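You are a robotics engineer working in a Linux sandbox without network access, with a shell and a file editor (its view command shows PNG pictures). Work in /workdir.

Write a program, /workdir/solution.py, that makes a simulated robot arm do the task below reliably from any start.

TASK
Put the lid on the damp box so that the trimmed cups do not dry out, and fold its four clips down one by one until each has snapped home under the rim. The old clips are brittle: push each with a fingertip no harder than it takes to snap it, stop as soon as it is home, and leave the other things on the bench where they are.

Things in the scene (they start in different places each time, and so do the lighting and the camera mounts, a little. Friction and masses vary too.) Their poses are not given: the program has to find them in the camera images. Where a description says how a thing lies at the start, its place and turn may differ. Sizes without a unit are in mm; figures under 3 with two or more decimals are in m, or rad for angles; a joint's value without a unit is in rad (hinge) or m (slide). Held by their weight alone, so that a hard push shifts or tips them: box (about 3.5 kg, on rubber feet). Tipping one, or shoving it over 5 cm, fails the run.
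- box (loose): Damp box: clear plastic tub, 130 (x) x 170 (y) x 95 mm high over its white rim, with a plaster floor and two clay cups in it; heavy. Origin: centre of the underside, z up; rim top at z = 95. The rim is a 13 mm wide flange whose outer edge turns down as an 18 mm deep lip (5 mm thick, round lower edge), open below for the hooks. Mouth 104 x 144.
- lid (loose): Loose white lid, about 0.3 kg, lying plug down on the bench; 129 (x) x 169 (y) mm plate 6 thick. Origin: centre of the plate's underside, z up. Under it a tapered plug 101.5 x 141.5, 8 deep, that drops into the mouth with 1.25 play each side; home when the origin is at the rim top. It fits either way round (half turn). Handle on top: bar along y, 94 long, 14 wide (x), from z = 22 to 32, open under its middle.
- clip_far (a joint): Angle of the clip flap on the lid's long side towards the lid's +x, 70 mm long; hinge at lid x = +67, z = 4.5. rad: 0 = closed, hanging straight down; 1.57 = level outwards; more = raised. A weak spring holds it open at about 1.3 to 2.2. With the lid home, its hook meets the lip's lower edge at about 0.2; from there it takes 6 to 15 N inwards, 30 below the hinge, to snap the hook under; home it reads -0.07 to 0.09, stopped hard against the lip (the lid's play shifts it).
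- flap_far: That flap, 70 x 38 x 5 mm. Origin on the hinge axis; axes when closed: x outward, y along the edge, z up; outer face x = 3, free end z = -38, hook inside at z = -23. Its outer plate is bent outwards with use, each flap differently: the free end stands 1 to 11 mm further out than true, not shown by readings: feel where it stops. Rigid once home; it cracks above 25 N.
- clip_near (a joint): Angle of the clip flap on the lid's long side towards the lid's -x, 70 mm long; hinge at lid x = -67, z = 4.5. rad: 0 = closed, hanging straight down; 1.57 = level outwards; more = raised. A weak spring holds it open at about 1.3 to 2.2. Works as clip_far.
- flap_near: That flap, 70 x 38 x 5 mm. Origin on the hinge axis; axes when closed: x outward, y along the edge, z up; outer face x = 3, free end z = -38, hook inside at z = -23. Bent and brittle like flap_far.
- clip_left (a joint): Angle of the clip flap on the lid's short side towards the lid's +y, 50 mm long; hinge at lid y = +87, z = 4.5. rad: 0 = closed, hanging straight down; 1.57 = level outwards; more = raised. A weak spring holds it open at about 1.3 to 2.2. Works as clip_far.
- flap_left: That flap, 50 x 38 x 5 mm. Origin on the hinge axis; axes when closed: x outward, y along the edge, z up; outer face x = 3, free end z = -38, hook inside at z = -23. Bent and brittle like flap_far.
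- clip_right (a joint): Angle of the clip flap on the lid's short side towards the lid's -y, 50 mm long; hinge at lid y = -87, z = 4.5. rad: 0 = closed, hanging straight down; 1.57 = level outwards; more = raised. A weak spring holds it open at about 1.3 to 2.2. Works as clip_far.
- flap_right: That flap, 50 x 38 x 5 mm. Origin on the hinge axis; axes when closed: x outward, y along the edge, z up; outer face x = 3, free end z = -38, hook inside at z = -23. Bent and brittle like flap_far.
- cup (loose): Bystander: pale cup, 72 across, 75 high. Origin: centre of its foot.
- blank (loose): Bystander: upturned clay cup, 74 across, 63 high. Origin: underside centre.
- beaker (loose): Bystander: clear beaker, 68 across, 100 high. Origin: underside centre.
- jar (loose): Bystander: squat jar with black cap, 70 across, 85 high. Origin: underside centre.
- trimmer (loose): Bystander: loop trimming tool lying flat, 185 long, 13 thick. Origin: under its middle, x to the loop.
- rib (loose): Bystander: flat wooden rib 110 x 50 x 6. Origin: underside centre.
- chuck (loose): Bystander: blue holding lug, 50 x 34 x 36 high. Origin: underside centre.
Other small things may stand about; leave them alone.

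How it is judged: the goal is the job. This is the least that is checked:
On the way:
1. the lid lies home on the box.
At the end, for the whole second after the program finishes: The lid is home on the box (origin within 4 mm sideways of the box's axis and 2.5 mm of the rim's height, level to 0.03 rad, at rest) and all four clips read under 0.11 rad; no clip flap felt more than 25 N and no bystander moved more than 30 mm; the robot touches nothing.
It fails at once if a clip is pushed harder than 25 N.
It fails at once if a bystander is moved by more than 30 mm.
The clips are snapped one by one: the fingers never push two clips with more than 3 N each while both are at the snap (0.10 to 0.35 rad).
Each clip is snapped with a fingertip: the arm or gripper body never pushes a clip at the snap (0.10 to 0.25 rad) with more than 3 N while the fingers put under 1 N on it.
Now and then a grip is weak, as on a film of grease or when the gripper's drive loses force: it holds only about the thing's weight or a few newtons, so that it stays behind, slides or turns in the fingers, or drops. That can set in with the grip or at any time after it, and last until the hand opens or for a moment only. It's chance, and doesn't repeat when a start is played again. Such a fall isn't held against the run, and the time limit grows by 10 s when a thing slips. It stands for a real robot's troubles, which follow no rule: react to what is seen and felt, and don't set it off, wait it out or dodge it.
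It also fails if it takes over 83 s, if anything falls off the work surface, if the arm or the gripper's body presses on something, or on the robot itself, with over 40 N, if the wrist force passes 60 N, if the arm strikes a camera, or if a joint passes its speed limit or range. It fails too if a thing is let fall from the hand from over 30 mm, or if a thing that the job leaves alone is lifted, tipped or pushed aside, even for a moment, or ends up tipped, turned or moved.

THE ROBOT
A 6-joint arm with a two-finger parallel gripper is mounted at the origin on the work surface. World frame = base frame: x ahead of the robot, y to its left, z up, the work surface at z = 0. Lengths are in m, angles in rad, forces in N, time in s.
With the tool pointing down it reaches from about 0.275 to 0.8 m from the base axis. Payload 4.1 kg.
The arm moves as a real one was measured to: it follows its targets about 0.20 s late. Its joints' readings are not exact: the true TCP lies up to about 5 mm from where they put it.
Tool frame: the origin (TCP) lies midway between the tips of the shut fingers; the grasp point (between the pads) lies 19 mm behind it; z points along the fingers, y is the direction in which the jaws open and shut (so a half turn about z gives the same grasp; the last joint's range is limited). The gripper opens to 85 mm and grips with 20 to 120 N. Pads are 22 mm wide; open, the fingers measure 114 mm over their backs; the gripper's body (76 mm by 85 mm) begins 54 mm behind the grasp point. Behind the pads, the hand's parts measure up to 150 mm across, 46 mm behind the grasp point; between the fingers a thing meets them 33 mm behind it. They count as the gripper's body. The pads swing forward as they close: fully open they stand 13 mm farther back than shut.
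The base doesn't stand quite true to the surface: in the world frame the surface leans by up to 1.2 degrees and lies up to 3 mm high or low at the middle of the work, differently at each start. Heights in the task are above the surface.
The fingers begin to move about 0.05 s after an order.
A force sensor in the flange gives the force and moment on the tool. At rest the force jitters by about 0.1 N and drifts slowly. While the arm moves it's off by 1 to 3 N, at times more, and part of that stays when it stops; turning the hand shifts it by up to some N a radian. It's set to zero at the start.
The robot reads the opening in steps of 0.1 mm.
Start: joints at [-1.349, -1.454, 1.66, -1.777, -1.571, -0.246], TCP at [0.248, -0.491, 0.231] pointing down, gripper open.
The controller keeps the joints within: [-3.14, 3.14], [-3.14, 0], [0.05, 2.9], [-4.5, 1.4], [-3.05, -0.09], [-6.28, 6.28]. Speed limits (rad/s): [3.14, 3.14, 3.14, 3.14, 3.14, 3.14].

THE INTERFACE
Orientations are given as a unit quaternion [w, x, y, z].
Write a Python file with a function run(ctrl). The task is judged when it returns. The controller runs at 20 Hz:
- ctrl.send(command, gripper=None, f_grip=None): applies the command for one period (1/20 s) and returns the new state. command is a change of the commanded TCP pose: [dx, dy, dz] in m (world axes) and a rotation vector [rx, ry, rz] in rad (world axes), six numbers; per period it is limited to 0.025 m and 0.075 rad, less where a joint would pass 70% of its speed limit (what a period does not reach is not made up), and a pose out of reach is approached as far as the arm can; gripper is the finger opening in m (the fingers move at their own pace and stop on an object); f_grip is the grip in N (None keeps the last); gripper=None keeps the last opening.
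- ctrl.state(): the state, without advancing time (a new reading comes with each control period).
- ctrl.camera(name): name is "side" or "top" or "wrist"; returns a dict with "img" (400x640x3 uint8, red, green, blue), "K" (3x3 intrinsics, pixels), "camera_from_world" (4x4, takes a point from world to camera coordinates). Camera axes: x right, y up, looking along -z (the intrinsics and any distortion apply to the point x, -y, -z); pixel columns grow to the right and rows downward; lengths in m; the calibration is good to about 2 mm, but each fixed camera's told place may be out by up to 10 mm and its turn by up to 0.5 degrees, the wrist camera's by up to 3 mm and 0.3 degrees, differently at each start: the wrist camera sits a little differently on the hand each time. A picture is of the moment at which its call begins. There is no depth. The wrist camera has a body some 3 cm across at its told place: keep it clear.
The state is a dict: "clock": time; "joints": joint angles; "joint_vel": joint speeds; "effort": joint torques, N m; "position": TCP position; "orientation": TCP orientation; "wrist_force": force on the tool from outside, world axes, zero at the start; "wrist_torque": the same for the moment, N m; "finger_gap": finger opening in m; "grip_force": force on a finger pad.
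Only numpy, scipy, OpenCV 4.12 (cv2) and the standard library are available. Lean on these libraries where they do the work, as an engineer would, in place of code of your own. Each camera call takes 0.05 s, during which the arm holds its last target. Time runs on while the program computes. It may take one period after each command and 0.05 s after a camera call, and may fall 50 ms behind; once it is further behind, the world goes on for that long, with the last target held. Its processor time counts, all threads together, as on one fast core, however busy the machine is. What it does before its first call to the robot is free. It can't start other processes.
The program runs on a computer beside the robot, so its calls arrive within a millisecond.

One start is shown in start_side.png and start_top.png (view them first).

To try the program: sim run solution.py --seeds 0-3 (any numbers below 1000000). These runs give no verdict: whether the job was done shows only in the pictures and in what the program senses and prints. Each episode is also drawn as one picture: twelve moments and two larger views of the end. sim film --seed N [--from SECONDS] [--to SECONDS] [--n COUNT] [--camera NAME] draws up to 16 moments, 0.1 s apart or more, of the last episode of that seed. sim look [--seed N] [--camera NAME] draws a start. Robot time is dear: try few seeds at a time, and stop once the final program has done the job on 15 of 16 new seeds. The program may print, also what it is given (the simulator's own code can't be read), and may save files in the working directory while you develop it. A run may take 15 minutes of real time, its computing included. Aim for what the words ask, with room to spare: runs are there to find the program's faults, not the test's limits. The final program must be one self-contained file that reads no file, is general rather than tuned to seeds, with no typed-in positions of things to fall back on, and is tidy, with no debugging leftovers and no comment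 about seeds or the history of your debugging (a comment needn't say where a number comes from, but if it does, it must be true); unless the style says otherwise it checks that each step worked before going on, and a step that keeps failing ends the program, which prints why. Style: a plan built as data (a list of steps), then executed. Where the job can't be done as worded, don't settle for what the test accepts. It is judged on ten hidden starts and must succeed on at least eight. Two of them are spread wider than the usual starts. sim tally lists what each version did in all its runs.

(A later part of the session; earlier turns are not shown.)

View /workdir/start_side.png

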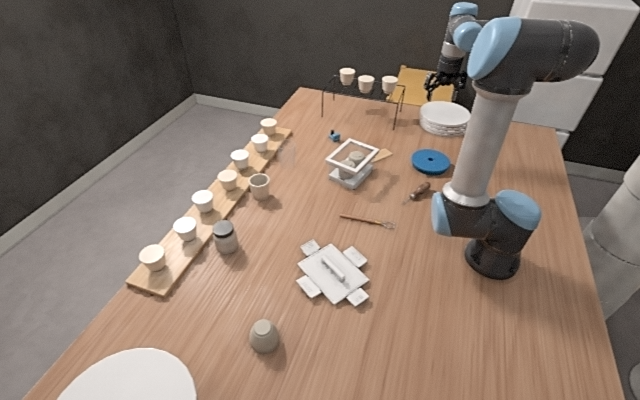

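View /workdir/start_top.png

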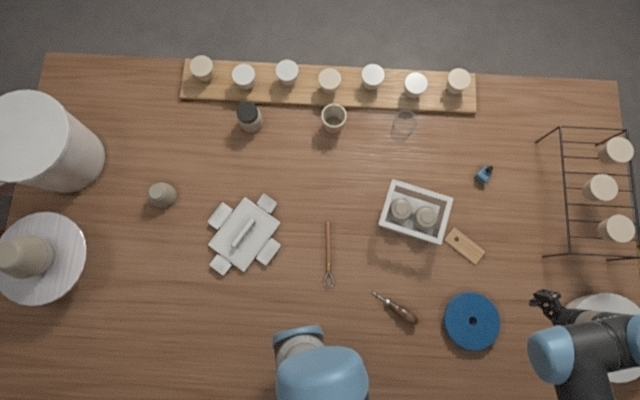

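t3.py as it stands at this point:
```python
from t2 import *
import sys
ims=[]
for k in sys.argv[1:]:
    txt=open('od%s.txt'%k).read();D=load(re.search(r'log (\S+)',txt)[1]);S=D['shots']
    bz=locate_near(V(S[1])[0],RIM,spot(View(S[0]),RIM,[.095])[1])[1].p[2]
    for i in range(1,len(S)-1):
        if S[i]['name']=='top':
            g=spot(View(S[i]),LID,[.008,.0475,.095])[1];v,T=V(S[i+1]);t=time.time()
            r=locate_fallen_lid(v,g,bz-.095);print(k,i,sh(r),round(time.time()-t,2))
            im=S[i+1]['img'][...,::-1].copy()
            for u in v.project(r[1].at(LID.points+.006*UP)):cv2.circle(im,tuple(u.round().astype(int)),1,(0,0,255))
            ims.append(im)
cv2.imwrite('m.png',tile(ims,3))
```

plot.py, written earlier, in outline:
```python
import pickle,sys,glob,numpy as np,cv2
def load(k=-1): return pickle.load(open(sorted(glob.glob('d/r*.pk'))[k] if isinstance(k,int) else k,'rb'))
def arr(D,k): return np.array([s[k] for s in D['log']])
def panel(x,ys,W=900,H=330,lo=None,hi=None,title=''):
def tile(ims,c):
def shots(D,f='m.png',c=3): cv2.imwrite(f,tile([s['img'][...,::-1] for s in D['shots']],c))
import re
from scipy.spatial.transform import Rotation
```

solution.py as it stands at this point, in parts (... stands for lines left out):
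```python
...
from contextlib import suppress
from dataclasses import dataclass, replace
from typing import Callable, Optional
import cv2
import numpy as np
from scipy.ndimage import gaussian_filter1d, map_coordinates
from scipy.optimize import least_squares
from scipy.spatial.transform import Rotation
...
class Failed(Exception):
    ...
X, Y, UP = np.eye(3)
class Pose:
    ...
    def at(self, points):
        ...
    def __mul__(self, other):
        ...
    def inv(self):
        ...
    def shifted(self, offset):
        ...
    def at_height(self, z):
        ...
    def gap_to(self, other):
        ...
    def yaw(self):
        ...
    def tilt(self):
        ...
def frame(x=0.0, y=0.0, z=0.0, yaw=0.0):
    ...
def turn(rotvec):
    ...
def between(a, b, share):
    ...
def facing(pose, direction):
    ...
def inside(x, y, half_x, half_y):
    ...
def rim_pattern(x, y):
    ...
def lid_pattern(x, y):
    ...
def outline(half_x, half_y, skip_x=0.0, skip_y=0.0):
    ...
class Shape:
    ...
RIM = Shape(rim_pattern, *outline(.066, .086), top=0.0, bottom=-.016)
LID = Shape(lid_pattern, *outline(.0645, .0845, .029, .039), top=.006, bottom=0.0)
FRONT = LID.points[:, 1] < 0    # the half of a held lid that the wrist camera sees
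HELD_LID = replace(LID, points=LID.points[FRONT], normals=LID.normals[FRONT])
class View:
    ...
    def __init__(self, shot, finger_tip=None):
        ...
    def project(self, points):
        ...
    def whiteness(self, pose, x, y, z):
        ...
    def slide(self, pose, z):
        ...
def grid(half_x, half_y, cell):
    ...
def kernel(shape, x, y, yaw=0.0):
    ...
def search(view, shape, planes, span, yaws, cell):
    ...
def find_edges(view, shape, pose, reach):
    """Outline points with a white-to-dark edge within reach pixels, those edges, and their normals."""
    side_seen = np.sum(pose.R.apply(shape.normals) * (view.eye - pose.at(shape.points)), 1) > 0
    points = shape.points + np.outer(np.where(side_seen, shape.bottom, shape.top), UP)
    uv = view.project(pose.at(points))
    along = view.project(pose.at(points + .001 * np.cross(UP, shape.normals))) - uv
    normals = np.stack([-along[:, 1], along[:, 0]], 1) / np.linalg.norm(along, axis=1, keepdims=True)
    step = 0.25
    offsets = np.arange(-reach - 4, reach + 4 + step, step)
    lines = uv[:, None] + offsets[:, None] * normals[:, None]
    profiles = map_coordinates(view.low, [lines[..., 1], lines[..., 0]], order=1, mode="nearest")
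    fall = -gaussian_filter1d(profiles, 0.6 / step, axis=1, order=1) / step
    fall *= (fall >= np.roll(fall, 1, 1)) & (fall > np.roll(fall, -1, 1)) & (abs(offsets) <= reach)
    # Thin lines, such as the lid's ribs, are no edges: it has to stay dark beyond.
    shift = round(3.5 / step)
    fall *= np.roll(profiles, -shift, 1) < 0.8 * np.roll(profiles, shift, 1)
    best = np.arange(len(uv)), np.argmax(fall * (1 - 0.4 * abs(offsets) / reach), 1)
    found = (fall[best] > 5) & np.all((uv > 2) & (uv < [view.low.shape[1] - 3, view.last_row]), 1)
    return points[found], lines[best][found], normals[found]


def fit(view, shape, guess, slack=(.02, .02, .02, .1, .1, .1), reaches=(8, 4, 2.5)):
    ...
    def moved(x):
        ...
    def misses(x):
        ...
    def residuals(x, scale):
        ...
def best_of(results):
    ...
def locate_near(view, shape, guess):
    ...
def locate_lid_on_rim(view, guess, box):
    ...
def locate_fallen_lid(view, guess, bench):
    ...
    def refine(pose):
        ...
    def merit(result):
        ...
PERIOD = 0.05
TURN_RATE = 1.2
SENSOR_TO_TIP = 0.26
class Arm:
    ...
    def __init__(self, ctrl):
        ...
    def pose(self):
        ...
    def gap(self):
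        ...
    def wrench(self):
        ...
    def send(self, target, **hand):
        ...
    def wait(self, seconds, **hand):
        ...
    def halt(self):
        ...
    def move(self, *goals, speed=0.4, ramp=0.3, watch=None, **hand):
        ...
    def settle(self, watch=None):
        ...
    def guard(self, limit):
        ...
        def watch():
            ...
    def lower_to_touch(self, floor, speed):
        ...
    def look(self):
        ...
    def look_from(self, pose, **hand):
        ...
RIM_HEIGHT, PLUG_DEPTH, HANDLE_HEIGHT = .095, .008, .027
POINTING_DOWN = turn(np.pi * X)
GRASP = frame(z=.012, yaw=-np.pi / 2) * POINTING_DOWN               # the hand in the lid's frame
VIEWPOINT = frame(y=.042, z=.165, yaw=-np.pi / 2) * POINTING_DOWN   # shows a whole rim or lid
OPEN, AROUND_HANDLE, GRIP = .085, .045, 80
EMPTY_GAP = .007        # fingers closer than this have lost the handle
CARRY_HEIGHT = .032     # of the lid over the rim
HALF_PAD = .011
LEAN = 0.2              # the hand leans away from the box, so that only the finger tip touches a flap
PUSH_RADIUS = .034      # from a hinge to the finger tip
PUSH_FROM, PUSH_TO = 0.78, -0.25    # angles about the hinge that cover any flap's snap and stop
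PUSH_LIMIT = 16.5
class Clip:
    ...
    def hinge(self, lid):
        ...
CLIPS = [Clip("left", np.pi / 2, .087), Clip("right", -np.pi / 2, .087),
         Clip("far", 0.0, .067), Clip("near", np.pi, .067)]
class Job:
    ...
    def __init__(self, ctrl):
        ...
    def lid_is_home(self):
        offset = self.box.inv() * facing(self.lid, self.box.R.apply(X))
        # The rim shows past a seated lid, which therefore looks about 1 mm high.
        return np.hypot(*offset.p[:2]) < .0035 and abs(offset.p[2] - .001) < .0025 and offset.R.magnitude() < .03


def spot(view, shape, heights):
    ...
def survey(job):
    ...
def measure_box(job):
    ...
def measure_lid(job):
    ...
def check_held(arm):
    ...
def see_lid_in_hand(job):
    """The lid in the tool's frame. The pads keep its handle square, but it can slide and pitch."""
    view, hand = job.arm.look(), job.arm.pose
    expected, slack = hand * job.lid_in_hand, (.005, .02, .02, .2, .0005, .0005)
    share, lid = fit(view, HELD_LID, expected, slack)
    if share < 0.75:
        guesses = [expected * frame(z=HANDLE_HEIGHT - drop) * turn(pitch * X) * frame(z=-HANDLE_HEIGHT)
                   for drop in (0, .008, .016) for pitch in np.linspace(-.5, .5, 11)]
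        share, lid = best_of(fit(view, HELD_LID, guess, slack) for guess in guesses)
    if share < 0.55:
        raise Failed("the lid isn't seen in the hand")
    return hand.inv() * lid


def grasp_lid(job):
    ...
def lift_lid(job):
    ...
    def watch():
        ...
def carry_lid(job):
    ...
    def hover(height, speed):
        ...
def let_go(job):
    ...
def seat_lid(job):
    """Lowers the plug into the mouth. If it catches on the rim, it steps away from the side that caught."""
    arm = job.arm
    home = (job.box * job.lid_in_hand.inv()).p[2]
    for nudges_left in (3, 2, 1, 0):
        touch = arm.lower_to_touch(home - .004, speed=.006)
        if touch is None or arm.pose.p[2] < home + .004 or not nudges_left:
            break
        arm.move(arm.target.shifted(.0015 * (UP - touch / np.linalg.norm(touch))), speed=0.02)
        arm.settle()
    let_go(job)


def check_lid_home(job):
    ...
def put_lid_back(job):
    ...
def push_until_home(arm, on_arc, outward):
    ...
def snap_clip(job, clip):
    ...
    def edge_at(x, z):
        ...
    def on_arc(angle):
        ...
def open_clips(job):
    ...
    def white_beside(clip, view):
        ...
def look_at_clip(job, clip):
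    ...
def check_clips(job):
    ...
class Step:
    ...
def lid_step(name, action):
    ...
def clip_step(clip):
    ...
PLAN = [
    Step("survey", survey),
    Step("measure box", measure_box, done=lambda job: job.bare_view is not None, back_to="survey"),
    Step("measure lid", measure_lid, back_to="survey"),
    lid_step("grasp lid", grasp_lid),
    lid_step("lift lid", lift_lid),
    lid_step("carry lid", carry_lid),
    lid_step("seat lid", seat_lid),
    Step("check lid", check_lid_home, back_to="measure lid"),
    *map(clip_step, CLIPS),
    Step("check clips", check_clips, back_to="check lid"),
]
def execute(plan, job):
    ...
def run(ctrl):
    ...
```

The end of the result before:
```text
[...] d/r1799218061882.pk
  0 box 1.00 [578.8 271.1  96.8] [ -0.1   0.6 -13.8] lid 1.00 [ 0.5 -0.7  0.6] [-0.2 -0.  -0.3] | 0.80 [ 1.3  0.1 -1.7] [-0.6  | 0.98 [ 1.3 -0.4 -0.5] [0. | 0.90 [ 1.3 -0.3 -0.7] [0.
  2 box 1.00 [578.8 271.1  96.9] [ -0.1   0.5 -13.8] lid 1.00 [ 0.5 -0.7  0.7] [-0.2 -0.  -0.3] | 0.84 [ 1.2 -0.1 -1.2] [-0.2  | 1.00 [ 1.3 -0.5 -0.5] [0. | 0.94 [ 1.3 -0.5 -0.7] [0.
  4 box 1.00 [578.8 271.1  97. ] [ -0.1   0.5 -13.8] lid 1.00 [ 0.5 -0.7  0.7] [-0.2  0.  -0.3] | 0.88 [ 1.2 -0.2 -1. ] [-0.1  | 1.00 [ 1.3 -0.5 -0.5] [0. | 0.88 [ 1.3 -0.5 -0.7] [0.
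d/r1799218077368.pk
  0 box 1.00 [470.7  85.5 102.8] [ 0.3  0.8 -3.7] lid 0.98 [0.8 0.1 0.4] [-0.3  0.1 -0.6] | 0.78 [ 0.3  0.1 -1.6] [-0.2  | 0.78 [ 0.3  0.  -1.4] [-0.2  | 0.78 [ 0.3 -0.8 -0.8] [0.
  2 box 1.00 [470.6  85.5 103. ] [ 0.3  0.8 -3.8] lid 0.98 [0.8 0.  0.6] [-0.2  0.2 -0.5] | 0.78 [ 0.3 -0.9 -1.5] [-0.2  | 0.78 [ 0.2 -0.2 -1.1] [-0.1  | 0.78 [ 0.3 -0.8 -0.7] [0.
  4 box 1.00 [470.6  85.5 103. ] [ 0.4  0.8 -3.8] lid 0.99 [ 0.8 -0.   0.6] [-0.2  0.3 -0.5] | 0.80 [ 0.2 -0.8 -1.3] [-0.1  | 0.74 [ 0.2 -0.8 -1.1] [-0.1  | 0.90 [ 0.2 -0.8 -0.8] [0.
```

```bash
cd /workdir; python3 - <<'E'
s=open('cand.py').read().replace("KC=0\n","").replace("KC *","3 *")
def rep(a,b):
    global s
    assert s.count(a)==1,a
    s=s.replace(a,b)
rep("share < 0.75:\n        guesses","share < 0.7:\n        guesses")
rep("fall[best] > 5","fall[best] > 7")
rep('''        return np.hypot(*offset.p[:2]) < .0035 and abs(offset.p[2] - .001) < .0025 and offset.R.magnitude() < .03
''','''        return (np.hypot(*offset.p[:2]) < .0035 and abs(offset.p[2] - .001) < .0025
                and offset.tilt < .025 and abs(offset.yaw) < .035)
''')
open('solution.py','w').write(s)
E
python3 t3.py 2 3 5 0 7
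cat > inj2.py <<'E'
def _seat(job):
    job.arm.move(job.arm.target.shifted(job.box.R.apply(OFF)),speed=.03);job.arm.settle();seat_lid(job)
_lt=Arm.lower_to_touch
def _l(s,f,speed):
    r=_lt(s,f,speed);print('  touch',round(s.state['clock'],1),None if r is None else r*1000,round((s.pose.p[2]-f-.004)*1000,1));return r
Arm.lower_to_touch=_l
PLAN=[replace(p,action=_seat) if p.name=='seat lid' else p for p in PLAN if 'clip' not in p.name]
E
for a in "8 .003,0" "9 -.0025,.0025"; do set -- $a; (cat solution.py trace.py; echo "OFF=[$2,0]"; cat inj2.py wrap.py) > nudge.py; sim run nudge.py --seeds $1; done
```

```text
2 4 0.99 [484.6  28.   61.7] [42.2 -1.6 -1.3] 1.41
3 4 0.94 [ 526.8 -106.2   90.7] [-42.9 -15.7 -11.7] 1.6
5 4 0.92 [472.4 -83.2 101.8] [ 1.3  0.2 -4.2] 1.53
0 3 1.00 [ 485.3 -147.3   13.5] [  0.3   0.4 -65.6] 1.55
0 7 0.98 [498.5  59.2  74.5] [ 39.1  20.7 -30.2] 1.48
7 4 1.00 [569.4  27.5  14.3] [ 0.7 -0.6 34.8] 1.68
seed 8: ran (18.15 s)
  peaks (forces smoothed over 0.04 s; joint_speed as a share of its limit): {'wrist_N': 10.25, 'joint_speed': 0.53}
  printed:
      spot 0.72 [575. 105.  95.] [ 0.  0. 12.]
      spot 0.97 [ 590. -145.    8.] [ 0.  0. 84.]
      level 1.0 [573.1 112.4  97.8] [ 0.3  0.2 10.2]
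      level 1.0 [ 589.2 -134.6   11.7] [ 0.5  0.3 86.5]
      inhand 7.8 [-0.1 -0.3 -0.5] [-0. -0. -0.] 81
      inhand 9.7 [ 1.8 -0.1 -5.2] [ 0. -0. -0.] 81
      inhand 11.1 [ 1.8 -1.2 -5.3] [-0. -0. -0.] 81
      touch 12.9 [14.36  7.31 -0.  ] 5.2
      touch 14.9 [  0.31 -11.     0.  ] -0.1
      letgo 15.8 [-0.5 -0.3  5.1] [-0.   0.1  0. ]
      level 1.0 [574.  112.2  98.8] [ 0.3  0.3 10.1]
    done: the lid is home and its four clips are snapped
    log /workdir/d/r1799218688967.pk
seed 8 drawn, picture: /workdir/pics/film_18_8.png
1 run
seed 9: ran (31.37 s, 0.92 s of it while the program computed)
  peaks (forces smoothed over 0.04 s; joint_speed as a share of its limit): {'wrist_N': 13.23, 'joint_speed': 0.35}
  printed:
      spot 0.78 [ 455. -210.   95.] [ 0.  0. 12.]
      spot 0.98 [515. 190.   8.] [ 0.  0. 54.]
      level 1.0 [ 446.7 -214.    99.7] [-0.3  0.8 10. ]
      level 1.0 [505.3 187.4   9.8] [ 0.3  0.7 53.8]
      inhand 7.0 [-0.3 -0.  -1.4] [-0.2  0.  -0. ] 78
      inhand 8.8 [-0.1  0.  -0.9] [ 0.1 -0.  -0. ] 78
      inhand 9.7 [-0.2 -0.2 -0.8] [ 0.2 -0.  -0. ] 78
      touch 11.3 [-3.12 14.02  0.  ] 6.3
      touch 12.6 [-28.43 -14.53   0.  ] 5.7
      touch 14.0 [-16.46  47.71   0.  ] 4.0
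      letgo 14.8 [-0.8  1.2  5.5] [ 0.2  0.  -0. ]
      level 0.86 [ 446.2 -213.9  106. ] [ 2.9  0.7 10. ]
    15.8 s: 'check lid' failed: the lid isn't home on the box
      level 0.86 [ 446.2 -214.2  106.1] [ 3.1  0.6 10. ]
      fallen 0.86 [ 446.2 -214.2  106.1] [ 3.1  0.7 10. ]
      level 0.86 [ 446.3 -214.4  106.2] [ 3.2  0.5 10. ]
      inhand 20.6 [-0.5 -0.7 -1.2] [2.4 0.  0. ] 78
      inhand 21.1 [-0.6 -0.5 -1.3] [2.2 0.  0. ] 78
      inhand 22.0 [-0.6 -0.7 -1.3] [2.3 0.  0. ] 78
      touch 23.6 [16.4  43.57 -0.  ] 6.7
      touch 24.7 [-38.52  10.85   0.  ] 7.0
      touch 26.2 [-65.79  31.06   0.  ] 5.5
      touch 28.2 [ 5.58 21.87 -0.  ] 0.7
      letgo 29.0 [ 0.1 -0.   2. ] [-2.5 -0.  -0. ]
      level 1.0 [ 446.8 -214.4  100.5] [-0.1  0.9 10.1]
    done: the lid is home and its four clips are snapped
    log /workdir/d/r1799218761474.pk
seed 9 drawn, picture: /workdir/pics/film_19_9.png
1 run
```

```bash
cd /workdir; sed -i 's/for nudges_left in (3, 2, 1, 0)/for nudges_left in (4, 3, 2, 1, 0)/; s/arm.pose.p\[2\] < home + .004/arm.pose.p[2] < home + .0025/' solution.py; sed -n '225,700p' solution.py; python3 -m pyflakes solution.py; awk 'length>120' solution.py
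```

```text
        # Stray edges get a Cauchy loss; the pull towards the guess stays quadratic.
        miss = misses(x)
        return np.r_[scale * np.sign(miss) * np.sqrt(np.log1p((miss / scale) ** 2)), x / slack]

    x = np.zeros(6)
    for reach in reaches:
        points, edges, normals = find_edges(view, shape, moved(x), reach)
        if len(points) < 15:
            return 0.0, guess
        x = least_squares(residuals, x, args=(reach / 5,), x_scale=slack, max_nfev=12, ftol=1e-3).x
    return np.sum(abs(misses(x)) < 0.8) / len(shape.points), moved(x)


def best_of(results):
    return max(results, key=lambda result: result[0])


def locate_near(view, shape, guess):
    """(share, pose) of a shape that lies near the guess and about in its plane."""
    _, rough = search(view, shape, [guess], (.04, .04), np.radians(np.arange(-9, 10, 3)), .003)[0]
    return best_of(fit(view, shape, view.slide(rough, rough.p[2] + dz)) for dz in (0, -.012, .012))


def locate_lid_on_rim(view, guess, box):
    """(share, pose) of a lid whose plug rests on the rim. The rim showing beside it would spoil a free fit."""
    level = view.slide(frame(*guess.p, guess.yaw), box.p[2] + .005)
    _, rough = search(view, LID, [level], (.03, .03), np.radians(np.arange(-9, 10, 1.5)), .002)[0]
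    return fit(view, LID, rough, (.003, .003, 1e-4, 1e-3, 1e-3, .03), (3, 2))


def locate_fallen_lid(view, guess, bench):
    """(share, pose) of a lid near the guess that may lean on something or lie on the box."""
    slopes = [np.zeros(3)] + [tilt * frame(yaw=heading).at(X) for tilt in (.3, .6, .9)
                              for heading in np.arange(8) * np.pi / 4]
    planes = [view.slide(frame(*guess.p), bench + height) * turn(slope)
              for slope in slopes for height in (.015, .05, .08, .11)]
    x, y = grid(.14, .14, .004)
    pattern = kernel(LID, x, y)

    def refine(pose):
        return fit(view, LID, pose, (.03, .03, .05, .4, .4, .2), (14, 9, 5, 2.5))

    def merit(result):
        share, pose = result
        return share + np.sum(pattern * view.whiteness(pose, x, y, LID.top))

    # A foreshortened lid looks much like one a quarter turn round, so each range of turns gets its chance.
    matches = [match for yaws in np.radians(np.arange(-90, 90, 10)).reshape(3, -1)
               for match in search(view, LID, planes, (.07, .07), yaws, .007)[:10]]
    fits = sorted((refine(pose) for _, pose in matches), key=merit)
    return max(fits[-1:] + [refine(pose) for _, pose in fits[-6:]], key=merit)


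# ---------------------------------------------------------------- the arm

PERIOD = 0.05
TURN_RATE = 1.2
SENSOR_TO_TIP = 0.26


class Arm:
    """Keeps the commanded pose, and moves it smoothly."""

    def __init__(self, ctrl):
        self.ctrl = ctrl
        self.state = ctrl.state()
        self.target = self.pose

    @property
    def pose(self):
        return Pose(self.state["position"], Rotation.from_quat(self.state["orientation"], scalar_first=True))

    @property
    def gap(self):
        return self.state["finger_gap"]

    @property
    def wrench(self):
        return np.r_[self.state["wrist_force"], self.state["wrist_torque"]]

    def send(self, target, **hand):
        rotvec = (target.R * self.target.R.inv()).as_rotvec()
        self.state = self.ctrl.send(np.r_[target.p - self.target.p, rotvec], **hand)
        self.target = target

    def wait(self, seconds, **hand):
        """Holds still, and returns the mean wrench."""
        readings = []
        for _ in range(round(seconds / PERIOD)):
            self.send(self.target, **hand)
            readings.append(self.wrench)
        return np.mean(readings, 0)

    def halt(self):
        """Takes the command back to where the arm is, so that it doesn't run on."""
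        self.move(self.pose, speed=0.4, ramp=0.0)

    def move(self, *goals, speed=0.4, ramp=0.3, watch=None, **hand):
        """Moves in straight lines through the goals, calling watch each period."""
        for goal in goals:
            start = self.target
            distance, angle = start.gap_to(goal)
            cruise = max(distance / speed, angle / TURN_RATE)
            rates = np.convolve(np.ones(int(cruise / PERIOD) + 1), np.ones(int(min(ramp, cruise) / PERIOD) + 1))
            for share in np.cumsum(rates) / rates.sum():
                self.send(between(start, goal, share), **hand)
                if watch:
                    watch()

    def settle(self, watch=None):
        """Waits for the arm to arrive, and makes up for motion that the controller cut short."""
        goal = self.target
        for _ in range(2):
            for _ in range(16):
                self.send(goal)
                if watch:
                    watch()
                distance, angle = self.pose.gap_to(goal)
                if distance < .0006 and angle < .003:
                    return
            if distance < .001 and angle < .006:
                return
            self.target = self.pose
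            self.move(goal, speed=0.2, watch=watch)
        raise Failed("the arm can't reach its target")

    def guard(self, limit):
        """A watch that stops the arm if the force changes by more than the limit."""
        zero = self.wrench

        def watch():
            if np.linalg.norm((self.wrench - zero)[:3]) > limit:
                self.halt()
                raise Failed("the hand ran into something")
        return watch

    def lower_to_touch(self, floor, speed):
        """Goes down, yielding sideways, until the load rests on something or the floor height is reached.

        Returns where the load was touched, as a level offset from the finger tips, or None.
        """
        zero = self.wait(0.2)
        while self.target.p[2] > floor:
            force, moment = np.split(self.wrench - zero, 2)
            if force[2] > 5:
                self.halt()
                moment -= np.cross(self.target.R.apply(SENSOR_TO_TIP * UP), force)
                return np.cross(UP, moment) / force[2]
            sideways = np.sign(force) * np.clip(abs(force) - 2, 0, 4) * [1, 1, 0]
            self.send(self.target.shifted(PERIOD * (.001 * sideways - speed * UP)))
        return None

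    def look(self):
        tip = self.pose.at([.012, 0, -.013 * (self.gap / .085) ** 2])
        return View(self.ctrl.camera("wrist"), tip)

    def look_from(self, pose, **hand):
        self.move(pose, **hand)
        self.settle()
        return self.look()


# ---------------------------------------------------------------- the job

RIM_HEIGHT, PLUG_DEPTH, HANDLE_HEIGHT = .095, .008, .027
POINTING_DOWN = turn(np.pi * X)
GRASP = frame(z=.012, yaw=-np.pi / 2) * POINTING_DOWN               # the hand in the lid's frame
VIEWPOINT = frame(y=.042, z=.165, yaw=-np.pi / 2) * POINTING_DOWN   # shows a whole rim or lid
OPEN, AROUND_HANDLE, GRIP = .085, .045, 80
EMPTY_GAP = .007        # fingers closer than this have lost the handle
CARRY_HEIGHT = .032     # of the lid over the rim

HALF_PAD = .011
LEAN = 0.2              # the hand leans away from the box, so that only the finger tip touches a flap
PUSH_RADIUS = .034      # from a hinge to the finger tip
PUSH_FROM, PUSH_TO = 0.78, -0.25    # angles about the hinge that cover any flap's snap and stop
PUSH_LIMIT = 16.5


@dataclass(frozen=True)
class Clip:
    name: str
    heading: float      # of its side, in the lid's frame
    distance: float     # of its hinge from the lid's centre

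    def hinge(self, lid):
        """The hinge's frame: x outward, y along the edge, z up."""
        return lid * frame(yaw=self.heading) * frame(self.distance, 0, .0045)


CLIPS = [Clip("left", np.pi / 2, .087), Clip("right", -np.pi / 2, .087),
         Clip("far", 0.0, .067), Clip("near", np.pi, .067)]


class Job:
    """The arm, and what is known about the scene."""

    def __init__(self, ctrl):
        self.ctrl = ctrl
        self.arm = Arm(ctrl)
        self.park = self.arm.pose   # leaves the top camera a clear view
        self.box = None
        self.bare_view = None       # of the box without its lid
        self.lid = None
        self.grasp = GRASP
        self.lid_in_hand = None
        self.lid_disturbed = False
        self.snapped = set()

    def lid_is_home(self):
        offset = self.box.inv() * facing(self.lid, self.box.R.apply(X))
        # The rim shows past a seated lid, which therefore looks about 1 mm high.
        return (np.hypot(*offset.p[:2]) < .0035 and abs(offset.p[2] - .001) < .0025
                and offset.tilt < .025 and abs(offset.yaw) < .035)


def spot(view, shape, heights):
    """Searches the arm's working area for a level shape: (score, pose)."""
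    planes = [frame(.52, 0, z) for z in heights]
    return search(view, shape, planes, (.32, .52), np.radians(np.arange(-90, 90, 6)), .005)[0]


def survey(job):
    """Finds the lid, and the first time the box, roughly in the top camera."""
    arm = job.arm
    if arm.target.gap_to(job.park)[0] > .01:
        arm.move(arm.target.at_height(max(arm.target.p[2], job.park.p[2])))
        arm.move(job.park, gripper=OPEN)
    view = View(job.ctrl.camera("top"))
    if job.bare_view is None:
        score, job.box = spot(view, RIM, [RIM_HEIGHT])
        if score < 0.4:
            raise Failed("the top camera doesn't show the box")
    score, job.lid = spot(view, LID, [PLUG_DEPTH, RIM_HEIGHT / 2, RIM_HEIGHT] if job.lid_disturbed else [PLUG_DEPTH])
    if score < 0.35:
        raise Failed("the top camera doesn't show the lid")


def measure_box(job):
    for _ in range(3):
        view = job.arm.look_from(job.box * VIEWPOINT)
        share, box = locate_near(view, RIM, job.box)
        if share > 0.5:
            job.box = box
        if share > 0.85 and box.tilt < .06:
            job.bare_view = view
            return
    raise Failed("the rim's outline doesn't fit the picture")


def measure_lid(job):
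    arm, along_box = job.arm, job.box.R.apply(X)
    lid = facing(job.lid, along_box)
    if job.lid_disturbed:
        view = arm.look_from((lid * VIEWPOINT).at_height(job.box.p[2] + .17))
        share, found = locate_near(view, LID, lid)
        if share < 0.95:
            share, found = locate_fallen_lid(view, lid, job.box.p[2] - RIM_HEIGHT)
        if share < 0.4 or found.tilt > 1.15:
            raise Failed("the lid doesn't lie so that it can be picked up")
        lid = facing(found, along_box)
    view = arm.look_from(lid * VIEWPOINT)
    share, lid = locate_near(view, LID, lid)
    if share < 0.95 and lid.gap_to(job.box)[0] < .04 and lid.tilt < 0.2:
        share, lid = locate_lid_on_rim(view, lid, job.box)
    if share < (0.4 if job.lid_disturbed else 0.75):
        job.lid_disturbed = True
        raise Failed("the lid's outline doesn't fit the picture")
    job.lid = lid


def check_held(arm):
    if arm.gap < EMPTY_GAP:
        arm.halt()
        raise Failed("the lid slipped out of the fingers")
    if np.linalg.norm(arm.wrench[:3]) > 38:
        arm.halt()
        raise Failed("the lid ran into something")


def see_lid_in_hand(job):
    """The lid in the tool's frame. The pads keep its handle square, but it can slide and pitch."""
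    view, hand = job.arm.look(), job.arm.pose
    expected, slack = hand * job.lid_in_hand, (.005, .02, .02, .2, .0005, .0005)
    share, lid = fit(view, HELD_LID, expected, slack)
    if share < 0.7:
        guesses = [expected * frame(z=HANDLE_HEIGHT - drop) * turn(pitch * X) * frame(z=-HANDLE_HEIGHT)
                   for drop in (0, .008, .016) for pitch in np.linspace(-.5, .5, 11)]
        share, lid = best_of(fit(view, HELD_LID, guess, slack) for guess in guesses)
    if share < 0.55:
        raise Failed("the lid isn't seen in the hand")
    return hand.inv() * lid


def grasp_lid(job):
    arm = job.arm
    job.lid_disturbed = True
    arm.move(job.lid * frame(z=.045) * job.grasp, gripper=AROUND_HANDLE)
    guard = arm.guard(12)
    arm.move(job.lid * job.grasp, speed=0.07, watch=guard)
    arm.settle(guard)
    arm.wait(0.5, gripper=0.0, f_grip=GRIP)
    if not EMPTY_GAP < arm.gap < .018:
        raise Failed("the fingers didn't close on the handle")
    job.lid_in_hand = job.grasp.inv()


def lift_lid(job):
    arm = job.arm

    def watch():
        if arm.state["grip_force"] < GRIP / 3:
            arm.halt()
            raise Failed("the grip gave way")
        check_held(arm)

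    height = job.box.p[2] + CARRY_HEIGHT + .12 * np.sin(job.lid.tilt)
    arm.move(job.lid.at_height(max(height, job.lid.p[2] + .02)) * job.grasp, speed=0.25, watch=watch)
    arm.settle(watch)
    job.lid_in_hand = see_lid_in_hand(job)
    offset = GRASP * job.lid_in_hand
    if offset.p[2] < -.007 or offset.R.magnitude() > 0.2:
        raise Failed("the lid slid in the fingers")
    if job.grasp is GRASP:
        # The pads centre the handle, so a sideways offset is the camera's error: later grasps allow for it.
        job.grasp = frame(x=-offset.p[0]) * GRASP


def carry_lid(job):
    """Brings the plug just over the mouth, however the lid sits in the hand."""
    arm = job.arm

    def hover(height, speed):
        arm.move(job.box * frame(z=height) * job.lid_in_hand.inv(), speed=speed, watch=lambda: check_held(arm))
        arm.settle(lambda: check_held(arm))

    for height, speed in ((CARRY_HEIGHT, 0.4), (PLUG_DEPTH + .003, 0.06)):
        hover(height, speed)
        # The rim behind the lid blurs this measurement, so only a clear change is believed.
        seen = see_lid_in_hand(job)
        slid, turned = seen.gap_to(job.lid_in_hand)
        if slid > .0025 or turned > .03:
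            job.lid_in_hand = seen
            hover(height, 0.06)


def let_go(job):
    """Opens the hand and draws it back."""
    arm = job.arm
    arm.wait(0.4, gripper=AROUND_HANDLE)
    arm.move(arm.target * frame(z=-.045), speed=0.2)
    job.lid_in_hand = None


def seat_lid(job):
    """Lowers the plug into the mouth. If it catches on the rim, it steps away from the side that caught."""
    arm = job.arm
    home = (job.box * job.lid_in_hand.inv()).p[2]
    for nudges_left in (4, 3, 2, 1, 0):
        touch = arm.lower_to_touch(home - .004, speed=.006)
        if touch is None or arm.pose.p[2] < home + .0025 or not nudges_left:
            break
        arm.move(arm.target.shifted(.0015 * (UP - touch / np.linalg.norm(touch))), speed=0.02)
        arm.settle()
    let_go(job)


def check_lid_home(job):
    share, job.lid = locate_near(job.arm.look_from(job.box * VIEWPOINT, gripper=OPEN), LID, job.box)
    if share < 0.6 or not job.lid_is_home():
        raise Failed("the lid isn't home on the box")


def put_lid_back(job):
    """Frees the hand. A lid that is still held is first set down where it was picked up."""
    arm = job.arm
    if job.lid_in_hand is not None:
        rest = job.lid * job.lid_in_hand.inv()
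        with suppress(Failed):
            check_held(arm)
            arm.move(rest.at_height(arm.target.p[2]), rest.at_height(min(arm.target.p[2], rest.p[2] + .022)),
                     speed=0.2, watch=lambda: check_held(arm))
            arm.lower_to_touch(rest.p[2] - .002, speed=.012)
    let_go(job)


def push_until_home(arm, on_arc, outward):
    """Pushes a flap along its arc by feel: the force rises, falls as the hook snaps, and rises at the stop.

    The push is read from the wrist's moment, which is much steadier than its force.
    """
    zero = arm.wait(0.2)
    axis = np.cross(arm.target.R.apply(UP), outward)
    angle, peak, peak_angle, trough = PUSH_FROM, 0.0, PUSH_FROM, None
    while angle > PUSH_TO:
        load = arm.wrench - zero
        push = load[3:] @ axis / SENSOR_TO_TIP
        if max(push, np.linalg.norm(load[:3])) > PUSH_LIMIT:
            raise Failed("the clip stopped without a snap")
        if trough is not None:
            trough = min(trough, push)
            if push > trough + 0.8:
                return peak
        elif push > peak:
            peak, peak_angle = push, angle
        elif peak > 1.6 and push < 0.75 * peak and angle < peak_angle - .04:
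            trough = push
        speed = .0025 if trough is not None else .004 if peak > 1.2 else .007
        angle -= speed * PERIOD / PUSH_RADIUS
        arm.send(on_arc(angle))
    raise Failed("no snap and stop were felt")


def snap_clip(job, clip):
    """Folds a flap down with the edge of the shut finger tips, and pushes it home."""
    arm, hinge = job.arm, clip.hinge(job.lid)
    outward = hinge.R.apply(X)
    # Either edge of the fingers will do: keep the camera away from the base, and turn the hand little.
    camera_side = job.lid.p * [1, 1, 0] / np.hypot(*job.lid.p[:2]) + 0.7 * job.box.R.apply(-Y)
    hand = (facing(hinge * turn(LEAN * Y), camera_side) * POINTING_DOWN).R
    edge_to_tcp = HALF_PAD * (hinge * turn(LEAN * Y)).R.apply(X)

    def edge_at(x, z):
        return Pose(hinge.at([x, 0, z]) + edge_to_tcp, hand)

    def on_arc(angle):
        return edge_at(PUSH_RADIUS * np.sin(angle), -PUSH_RADIUS * np.cos(angle))

    arm.move(edge_at(-.012, .055), gripper=0.0)
    arm.settle()
    guard = arm.guard(10)
    try:
        arm.move(edge_at(-.012, .032), edge_at(.012, .010), edge_at(.022, -.008), on_arc(PUSH_FROM),
                 speed=0.07, ramp=0.1, watch=guard)
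        arm.settle(guard)
        peak = push_until_home(arm, on_arc, outward)
    finally:
        arm.send(arm.pose.shifted(.002 * outward))
        arm.move(edge_at(.023, hinge.inv().at(arm.target.p - edge_to_tcp)[2]), speed=0.05, ramp=0.1)
        arm.move(edge_at(.023, .055), speed=0.2)
    job.snapped.add(clip)
    print(f"clip {clip.name} snapped at {peak:.1f} N")


def open_clips(job):
    """A flap that isn't home springs open, and shows white where the bare box's view doesn't."""
    view = job.arm.look_from(job.box * VIEWPOINT, gripper=OPEN)
    x, y = grid(.002, .018, .001)

    def white_beside(clip, view):
        return view.whiteness(clip.hinge(job.lid) * frame(.019), x, y, .002).mean()

    return {clip for clip in CLIPS if white_beside(clip, view) - white_beside(clip, job.bare_view) > 0.4}


def look_at_clip(job, clip):
    """A snap may have been too faint to feel: a flap that stays down isn't pushed again."""
    if clip not in open_clips(job):
        job.snapped.add(clip)


def check_clips(job):
    check_lid_home(job)
    still_open = open_clips(job)
    job.snapped -= still_open
    if still_open:
        raise Failed("still open: " + ", ".join(sorted(clip.name for clip in still_open)))


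# ---------------------------------------------------------------- the plan

@dataclass(frozen=True)
class Step:
    """action(job, *args) raises Failed unless it worked; recover(job, *args) then runs, and the plan
    goes back to the step named back_to (by default this one). A step is skipped if done(job)."""
    name: str
```

```bash
cd /workdir; python3 - <<'E'
s=open('solution.py').read()
i=s.index("    # Either edge of the fingers");j=s.index("    def edge_at")
s=s[:i]+'''    leaning = hinge * turn(LEAN * Y)
    # Either edge of the fingers will do, so one quarter turn of the hand serves all four clips.
    hand = (facing(leaning, job.box.R.apply(X - Y)) * POINTING_DOWN).R
    edge_to_tcp = HALF_PAD * leaning.R.apply(X)

'''+s[j:]
open('solution.py','w').write(s)
E
sim run solution.py --seeds 100-103 | tee f1.txt; sim run solution.py --seeds 104-107 | tee f2.txt
```

```text
seed 100: ran (51.5 s)
  peaks (forces smoothed over 0.04 s; joint_speed as a share of its limit): {'wrist_N': 9.28, 'joint_speed': 0.59}
  printed:
    clip left snapped at 5.8 N
    clip right snapped at 4.1 N
    clip far snapped at 5.3 N
    clip near snapped at 4.5 N
    done: the lid is home and its four clips are snapped
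seed 101: ran (52.0 s, 0.05 s of it while the program computed)
  peaks (forces smoothed over 0.04 s; joint_speed as a share of its limit): {'wrist_N': 7.15, 'joint_speed': 0.56}
  printed:
    clip left snapped at 5.7 N
    clip right snapped at 4.2 N
    clip far snapped at 5.6 N
    clip near snapped at 4.8 N
    done: the lid is home and its four clips are snapped
seed 102: ran (50.85 s)
  peaks (forces smoothed over 0.04 s; joint_speed as a share of its limit): {'wrist_N': 6.42, 'joint_speed': 0.64}
  printed:
    clip left snapped at 2.4 N
    clip right snapped at 5.1 N
    clip far snapped at 4.7 N
    clip near snapped at 4.7 N
    done: the lid is home and its four clips are snapped
seed 103: ran (51.4 s)
  peaks (forces smoothed over 0.04 s; joint_speed as a share of its limit): {'wrist_N': 11.05, 'joint_speed': 0.47}
  printed:
    clip left snapped at 6.6 N
    clip right snapped at 4.6 N
    clip far snapped at 6.0 N
    clip near snapped at 5.6 N
    done: the lid is home and its four clips are snapped
seed 100 drawn, picture: /workdir/pics/film_23_100.png
seed 101 drawn, picture: /workdir/pics/film_23_101.png
seed 102 drawn, picture: /workdir/pics/film_23_102.png
seed 103 drawn, picture: /workdir/pics/film_23_103.png
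4 run
seed 104: ran (52.85 s)
  peaks (forces smoothed over 0.04 s; joint_speed as a share of its limit): {'wrist_N': 8.65, 'joint_speed': 0.64}
  printed:
    clip left snapped at 5.2 N
    clip right snapped at 5.3 N
    clip far snapped at 5.8 N
    clip near snapped at 4.7 N
    done: the lid is home and its four clips are snapped
seed 105: ran (54.05 s)
  peaks (forces smoothed over 0.04 s; joint_speed as a share of its limit): {'wrist_N': 9.81, 'joint_speed': 0.57}
  printed:
    clip left snapped at 4.6 N
    clip right snapped at 5.6 N
    clip far snapped at 5.0 N
    clip near snapped at 5.3 N
    done: the lid is home and its four clips are snapped
seed 106: ran (52.53 s, 0.07 s of it while the program computed)
  peaks (forces smoothed over 0.04 s; joint_speed as a share of its limit): {'wrist_N': 10.78, 'joint_speed': 0.5}
  printed:
    clip left snapped at 5.4 N
    clip right snapped at 6.1 N
    clip far snapped at 7.1 N
    clip near snapped at 4.8 N
    done: the lid is home and its four clips are snapped
seed 107: ran (53.15 s)
  peaks (forces smoothed over 0.04 s; joint_speed as a share of its limit): {'wrist_N': 7.27, 'joint_speed': 0.52}
  printed:
    clip left snapped at 4.3 N
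    clip right snapped at 5.0 N
    clip far snapped at 5.5 N
    clip near snapped at 4.3 N
    done: the lid is home and its four clips are snapped
seed 104 drawn, picture: /workdir/pics/film_27_104.png
seed 105 drawn, picture: /workdir/pics/film_27_105.png
seed 106 drawn, picture: /workdir/pics/film_27_106.png
seed 107 drawn, picture: /workdir/pics/film_27_107.png
4 run
```

```bash
cd /workdir; sim run solution.py --seeds 108-111 | tee f3.txt; sim run solution.py --seeds 112-115 | tee f4.txt; sim tally | tail -5; python3 - <<'E'
import cv2,glob,numpy as np
from plot import tile
ims=[]
for s in range(100,116):
    im=cv2.imread(glob.glob('pics/film_*_%d.png'%s)[0])[675:1125,:600];ims.append(cv2.resize(im,(480,360),interpolation=cv2.INTER_AREA))
cv2.imwrite('m.png',tile(ims,4))
E
```

View /workdir/m.png

```text
seed 108: ran (53.65 s)
  peaks (forces smoothed over 0.04 s; joint_speed as a share of its limit): {'wrist_N': 8.44, 'joint_speed': 0.47}
  printed:
    clip left snapped at 4.6 N
    clip right snapped at 4.4 N
    clip far snapped at 4.9 N
    clip near snapped at 4.5 N
    done: the lid is home and its four clips are snapped
seed 109: ran (51.1 s)
  peaks (forces smoothed over 0.04 s; joint_speed as a share of its limit): {'wrist_N': 9.26, 'joint_speed': 0.61}
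  printed:
    clip left snapped at 5.2 N
    clip right snapped at 6.4 N
    clip far snapped at 4.7 N
    clip near snapped at 7.1 N
    done: the lid is home and its four clips are snapped
seed 110: ran (50.85 s)
  peaks (forces smoothed over 0.04 s; joint_speed as a share of its limit): {'wrist_N': 8.49, 'joint_speed': 0.57}
  printed:
    clip left snapped at 5.8 N
    clip right snapped at 5.6 N
    clip far snapped at 7.0 N
    clip near snapped at 5.0 N
    done: the lid is home and its four clips are snapped
seed 111: ran (51.85 s)
  peaks (forces smoothed over 0.04 s; joint_speed as a share of its limit): {'wrist_N': 6.46, 'joint_speed': 0.6}
  printed:
    clip left snapped at 5.7 N
    clip right snapped at 5.1 N
    clip far snapped at 6.0 N
    clip near snapped at 5.0 N
    done: the lid is home and its four clips are snapped
seed 108 drawn, picture: /workdir/pics/film_31_108.png
seed 109 drawn, picture: /workdir/pics/film_31_109.png
seed 110 drawn, picture: /workdir/pics/film_31_110.png
seed 111 drawn, picture: /workdir/pics/film_31_111.png
4 run
seed 112: ran (51.55 s)
  peaks (forces smoothed over 0.04 s; joint_speed as a share of its limit): {'wrist_N': 8.44, 'joint_speed': 0.63}
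  printed:
    clip left snapped at 5.3 N
    clip right snapped at 6.0 N
    clip far snapped at 5.8 N
    clip near snapped at 5.8 N
    done: the lid is home and its four clips are snapped
seed 113: ran (62.4 s)
  peaks (forces smoothed over 0.04 s; joint_speed as a share of its limit): {'wrist_N': 10.77, 'joint_speed': 0.52}
  printed:
    7.2 s: 'lift lid' failed: the grip gave way
    clip left snapped at 4.1 N
    clip right snapped at 6.0 N
    clip far snapped at 6.2 N
    clip near snapped at 4.6 N
    done: the lid is home and its four clips are snapped
seed 114: ran (50.35 s)
  peaks (forces smoothed over 0.04 s; joint_speed as a share of its limit): {'wrist_N': 13.67, 'joint_speed': 0.47}
  printed:
    clip left snapped at 4.9 N
    clip right snapped at 4.1 N
    clip far snapped at 5.7 N
    clip near snapped at 4.1 N
    done: the lid is home and its four clips are snapped
seed 115: ran (63.9 s)
  peaks (forces smoothed over 0.04 s; joint_speed as a share of its limit): {'wrist_N': 6.98, 'joint_speed': 0.6}
  printed:
    6.2 s: 'lift lid' failed: the grip gave way
    clip left snapped at 2.5 N
    clip right snapped at 5.1 N
    clip far snapped at 5.7 N
    clip near snapped at 2.7 N
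    done: the lid is home and its four clips are snapped
seed 112 drawn, picture: /workdir/pics/film_35_112.png
seed 113 drawn, picture: /workdir/pics/film_35_113.png
seed 114 drawn, picture: /workdir/pics/film_35_114.png
seed 115 drawn, picture: /workdir/pics/film_35_115.png
4 run
version 10, drop7.py: 1 runs, on seeds 7; peak wrist force 9 N, highest fall 98 mm, largest shift of a thing to be left alone 0 mm
version 11, drop0.py: 1 runs, on seeds 0; peak wrist force 11 N, highest fall 15 mm, largest shift of a thing to be left alone 0 mm
version 12, nudge.py: 1 runs, on seeds 8; peak wrist force 10 N, highest fall 0 mm, largest shift of a thing to be left alone 0 mm
version 13, nudge.py: 1 runs, on seeds 9; peak wrist force 13 N, highest fall 0 mm, largest shift of a thing to be left alone 0 mm
version 14, solution.py as it stands: 16 runs, on seeds 100-115; peak wrist force 14 N, highest fall 0 mm, largest shift of a thing to be left alone 0 mm
```

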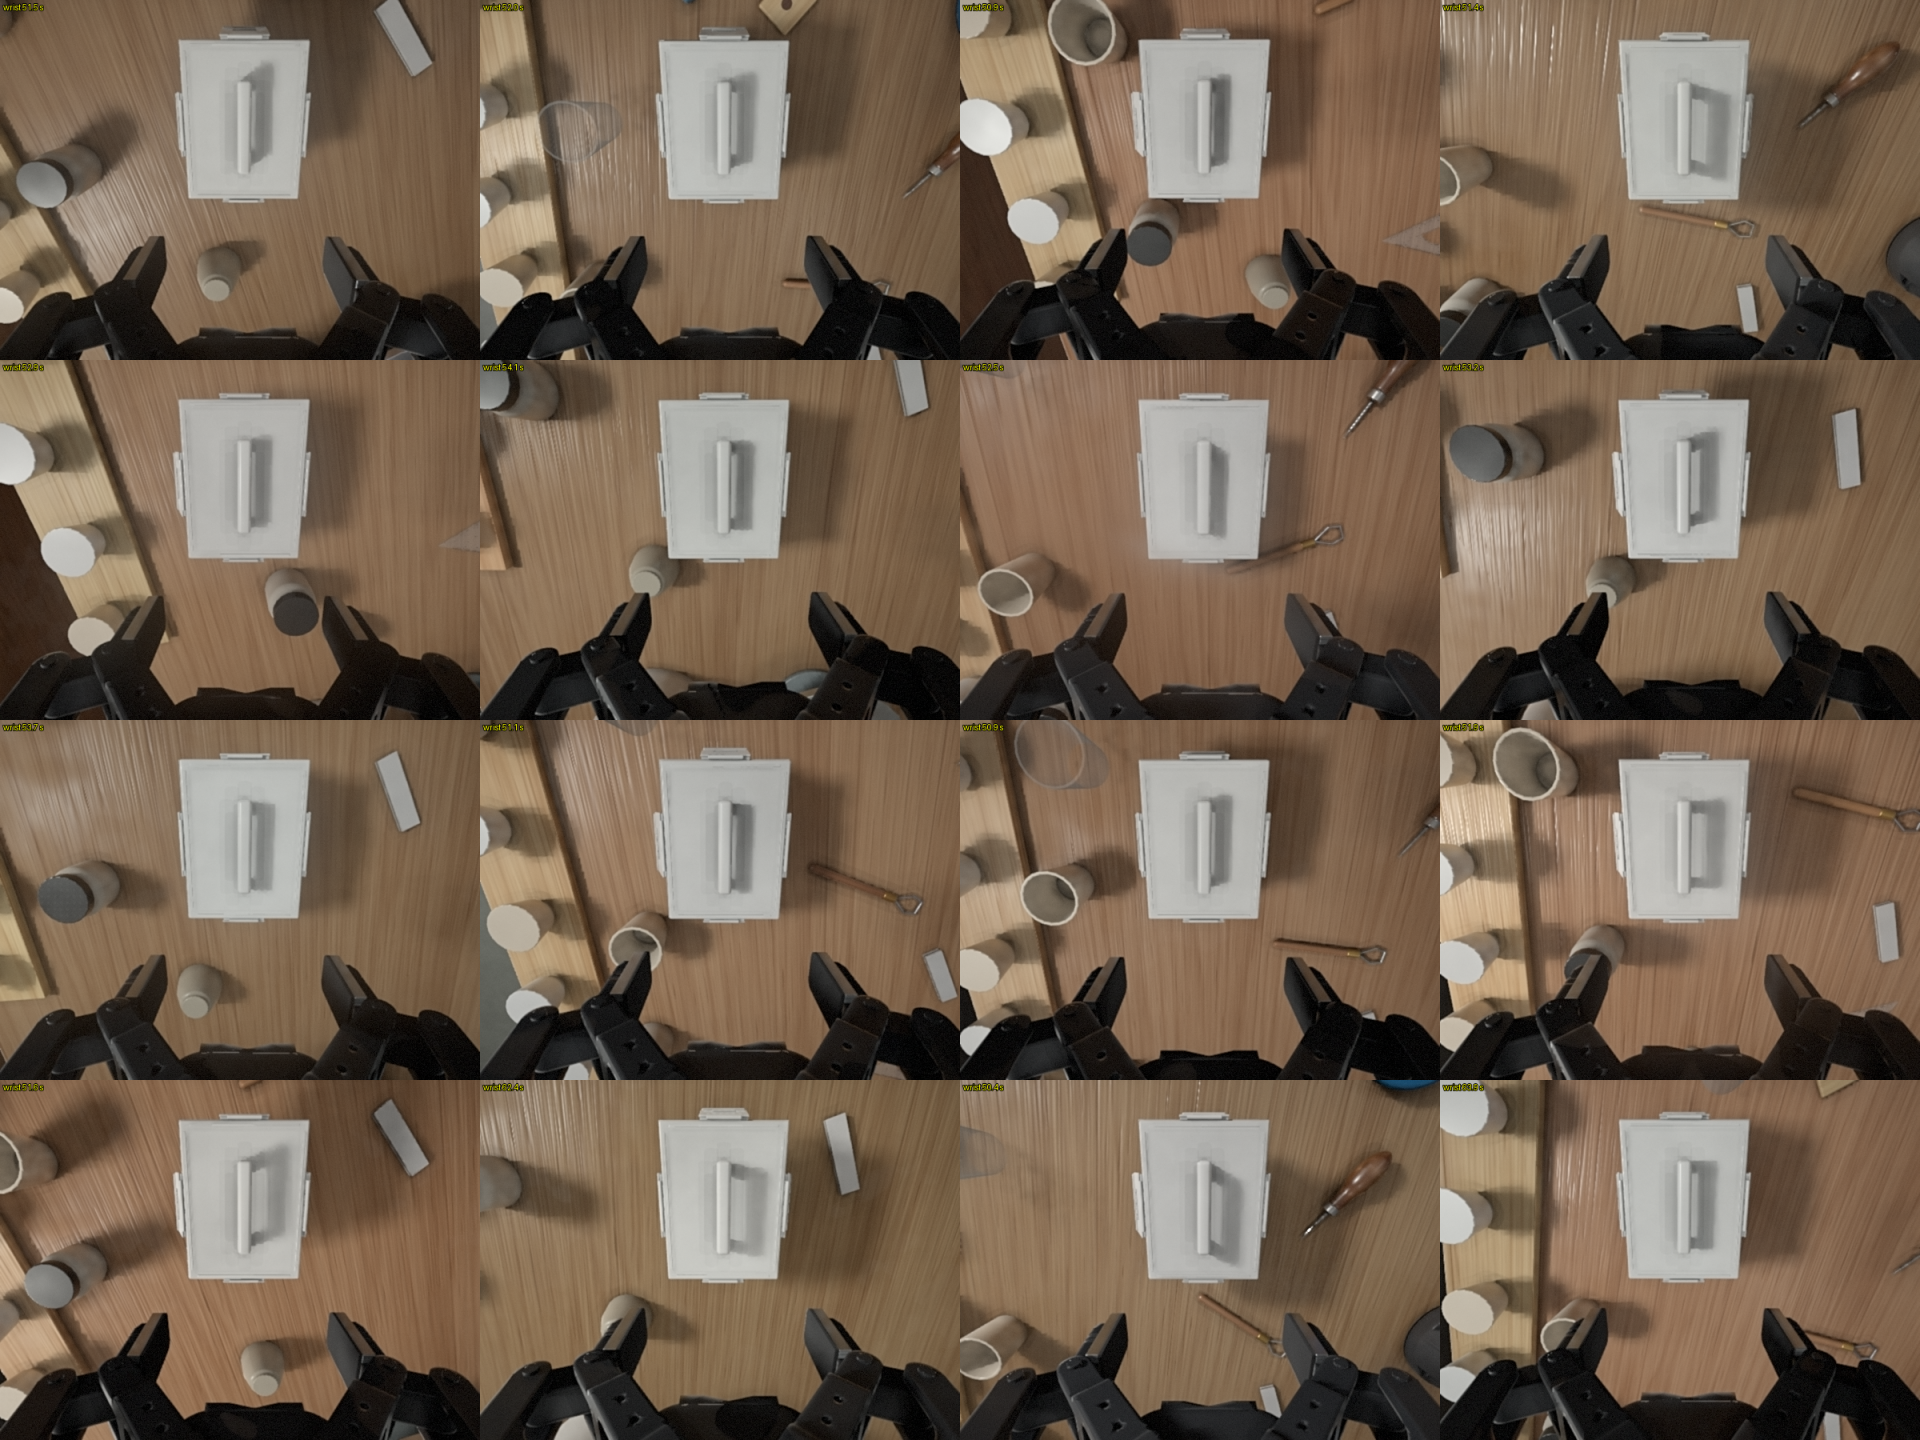

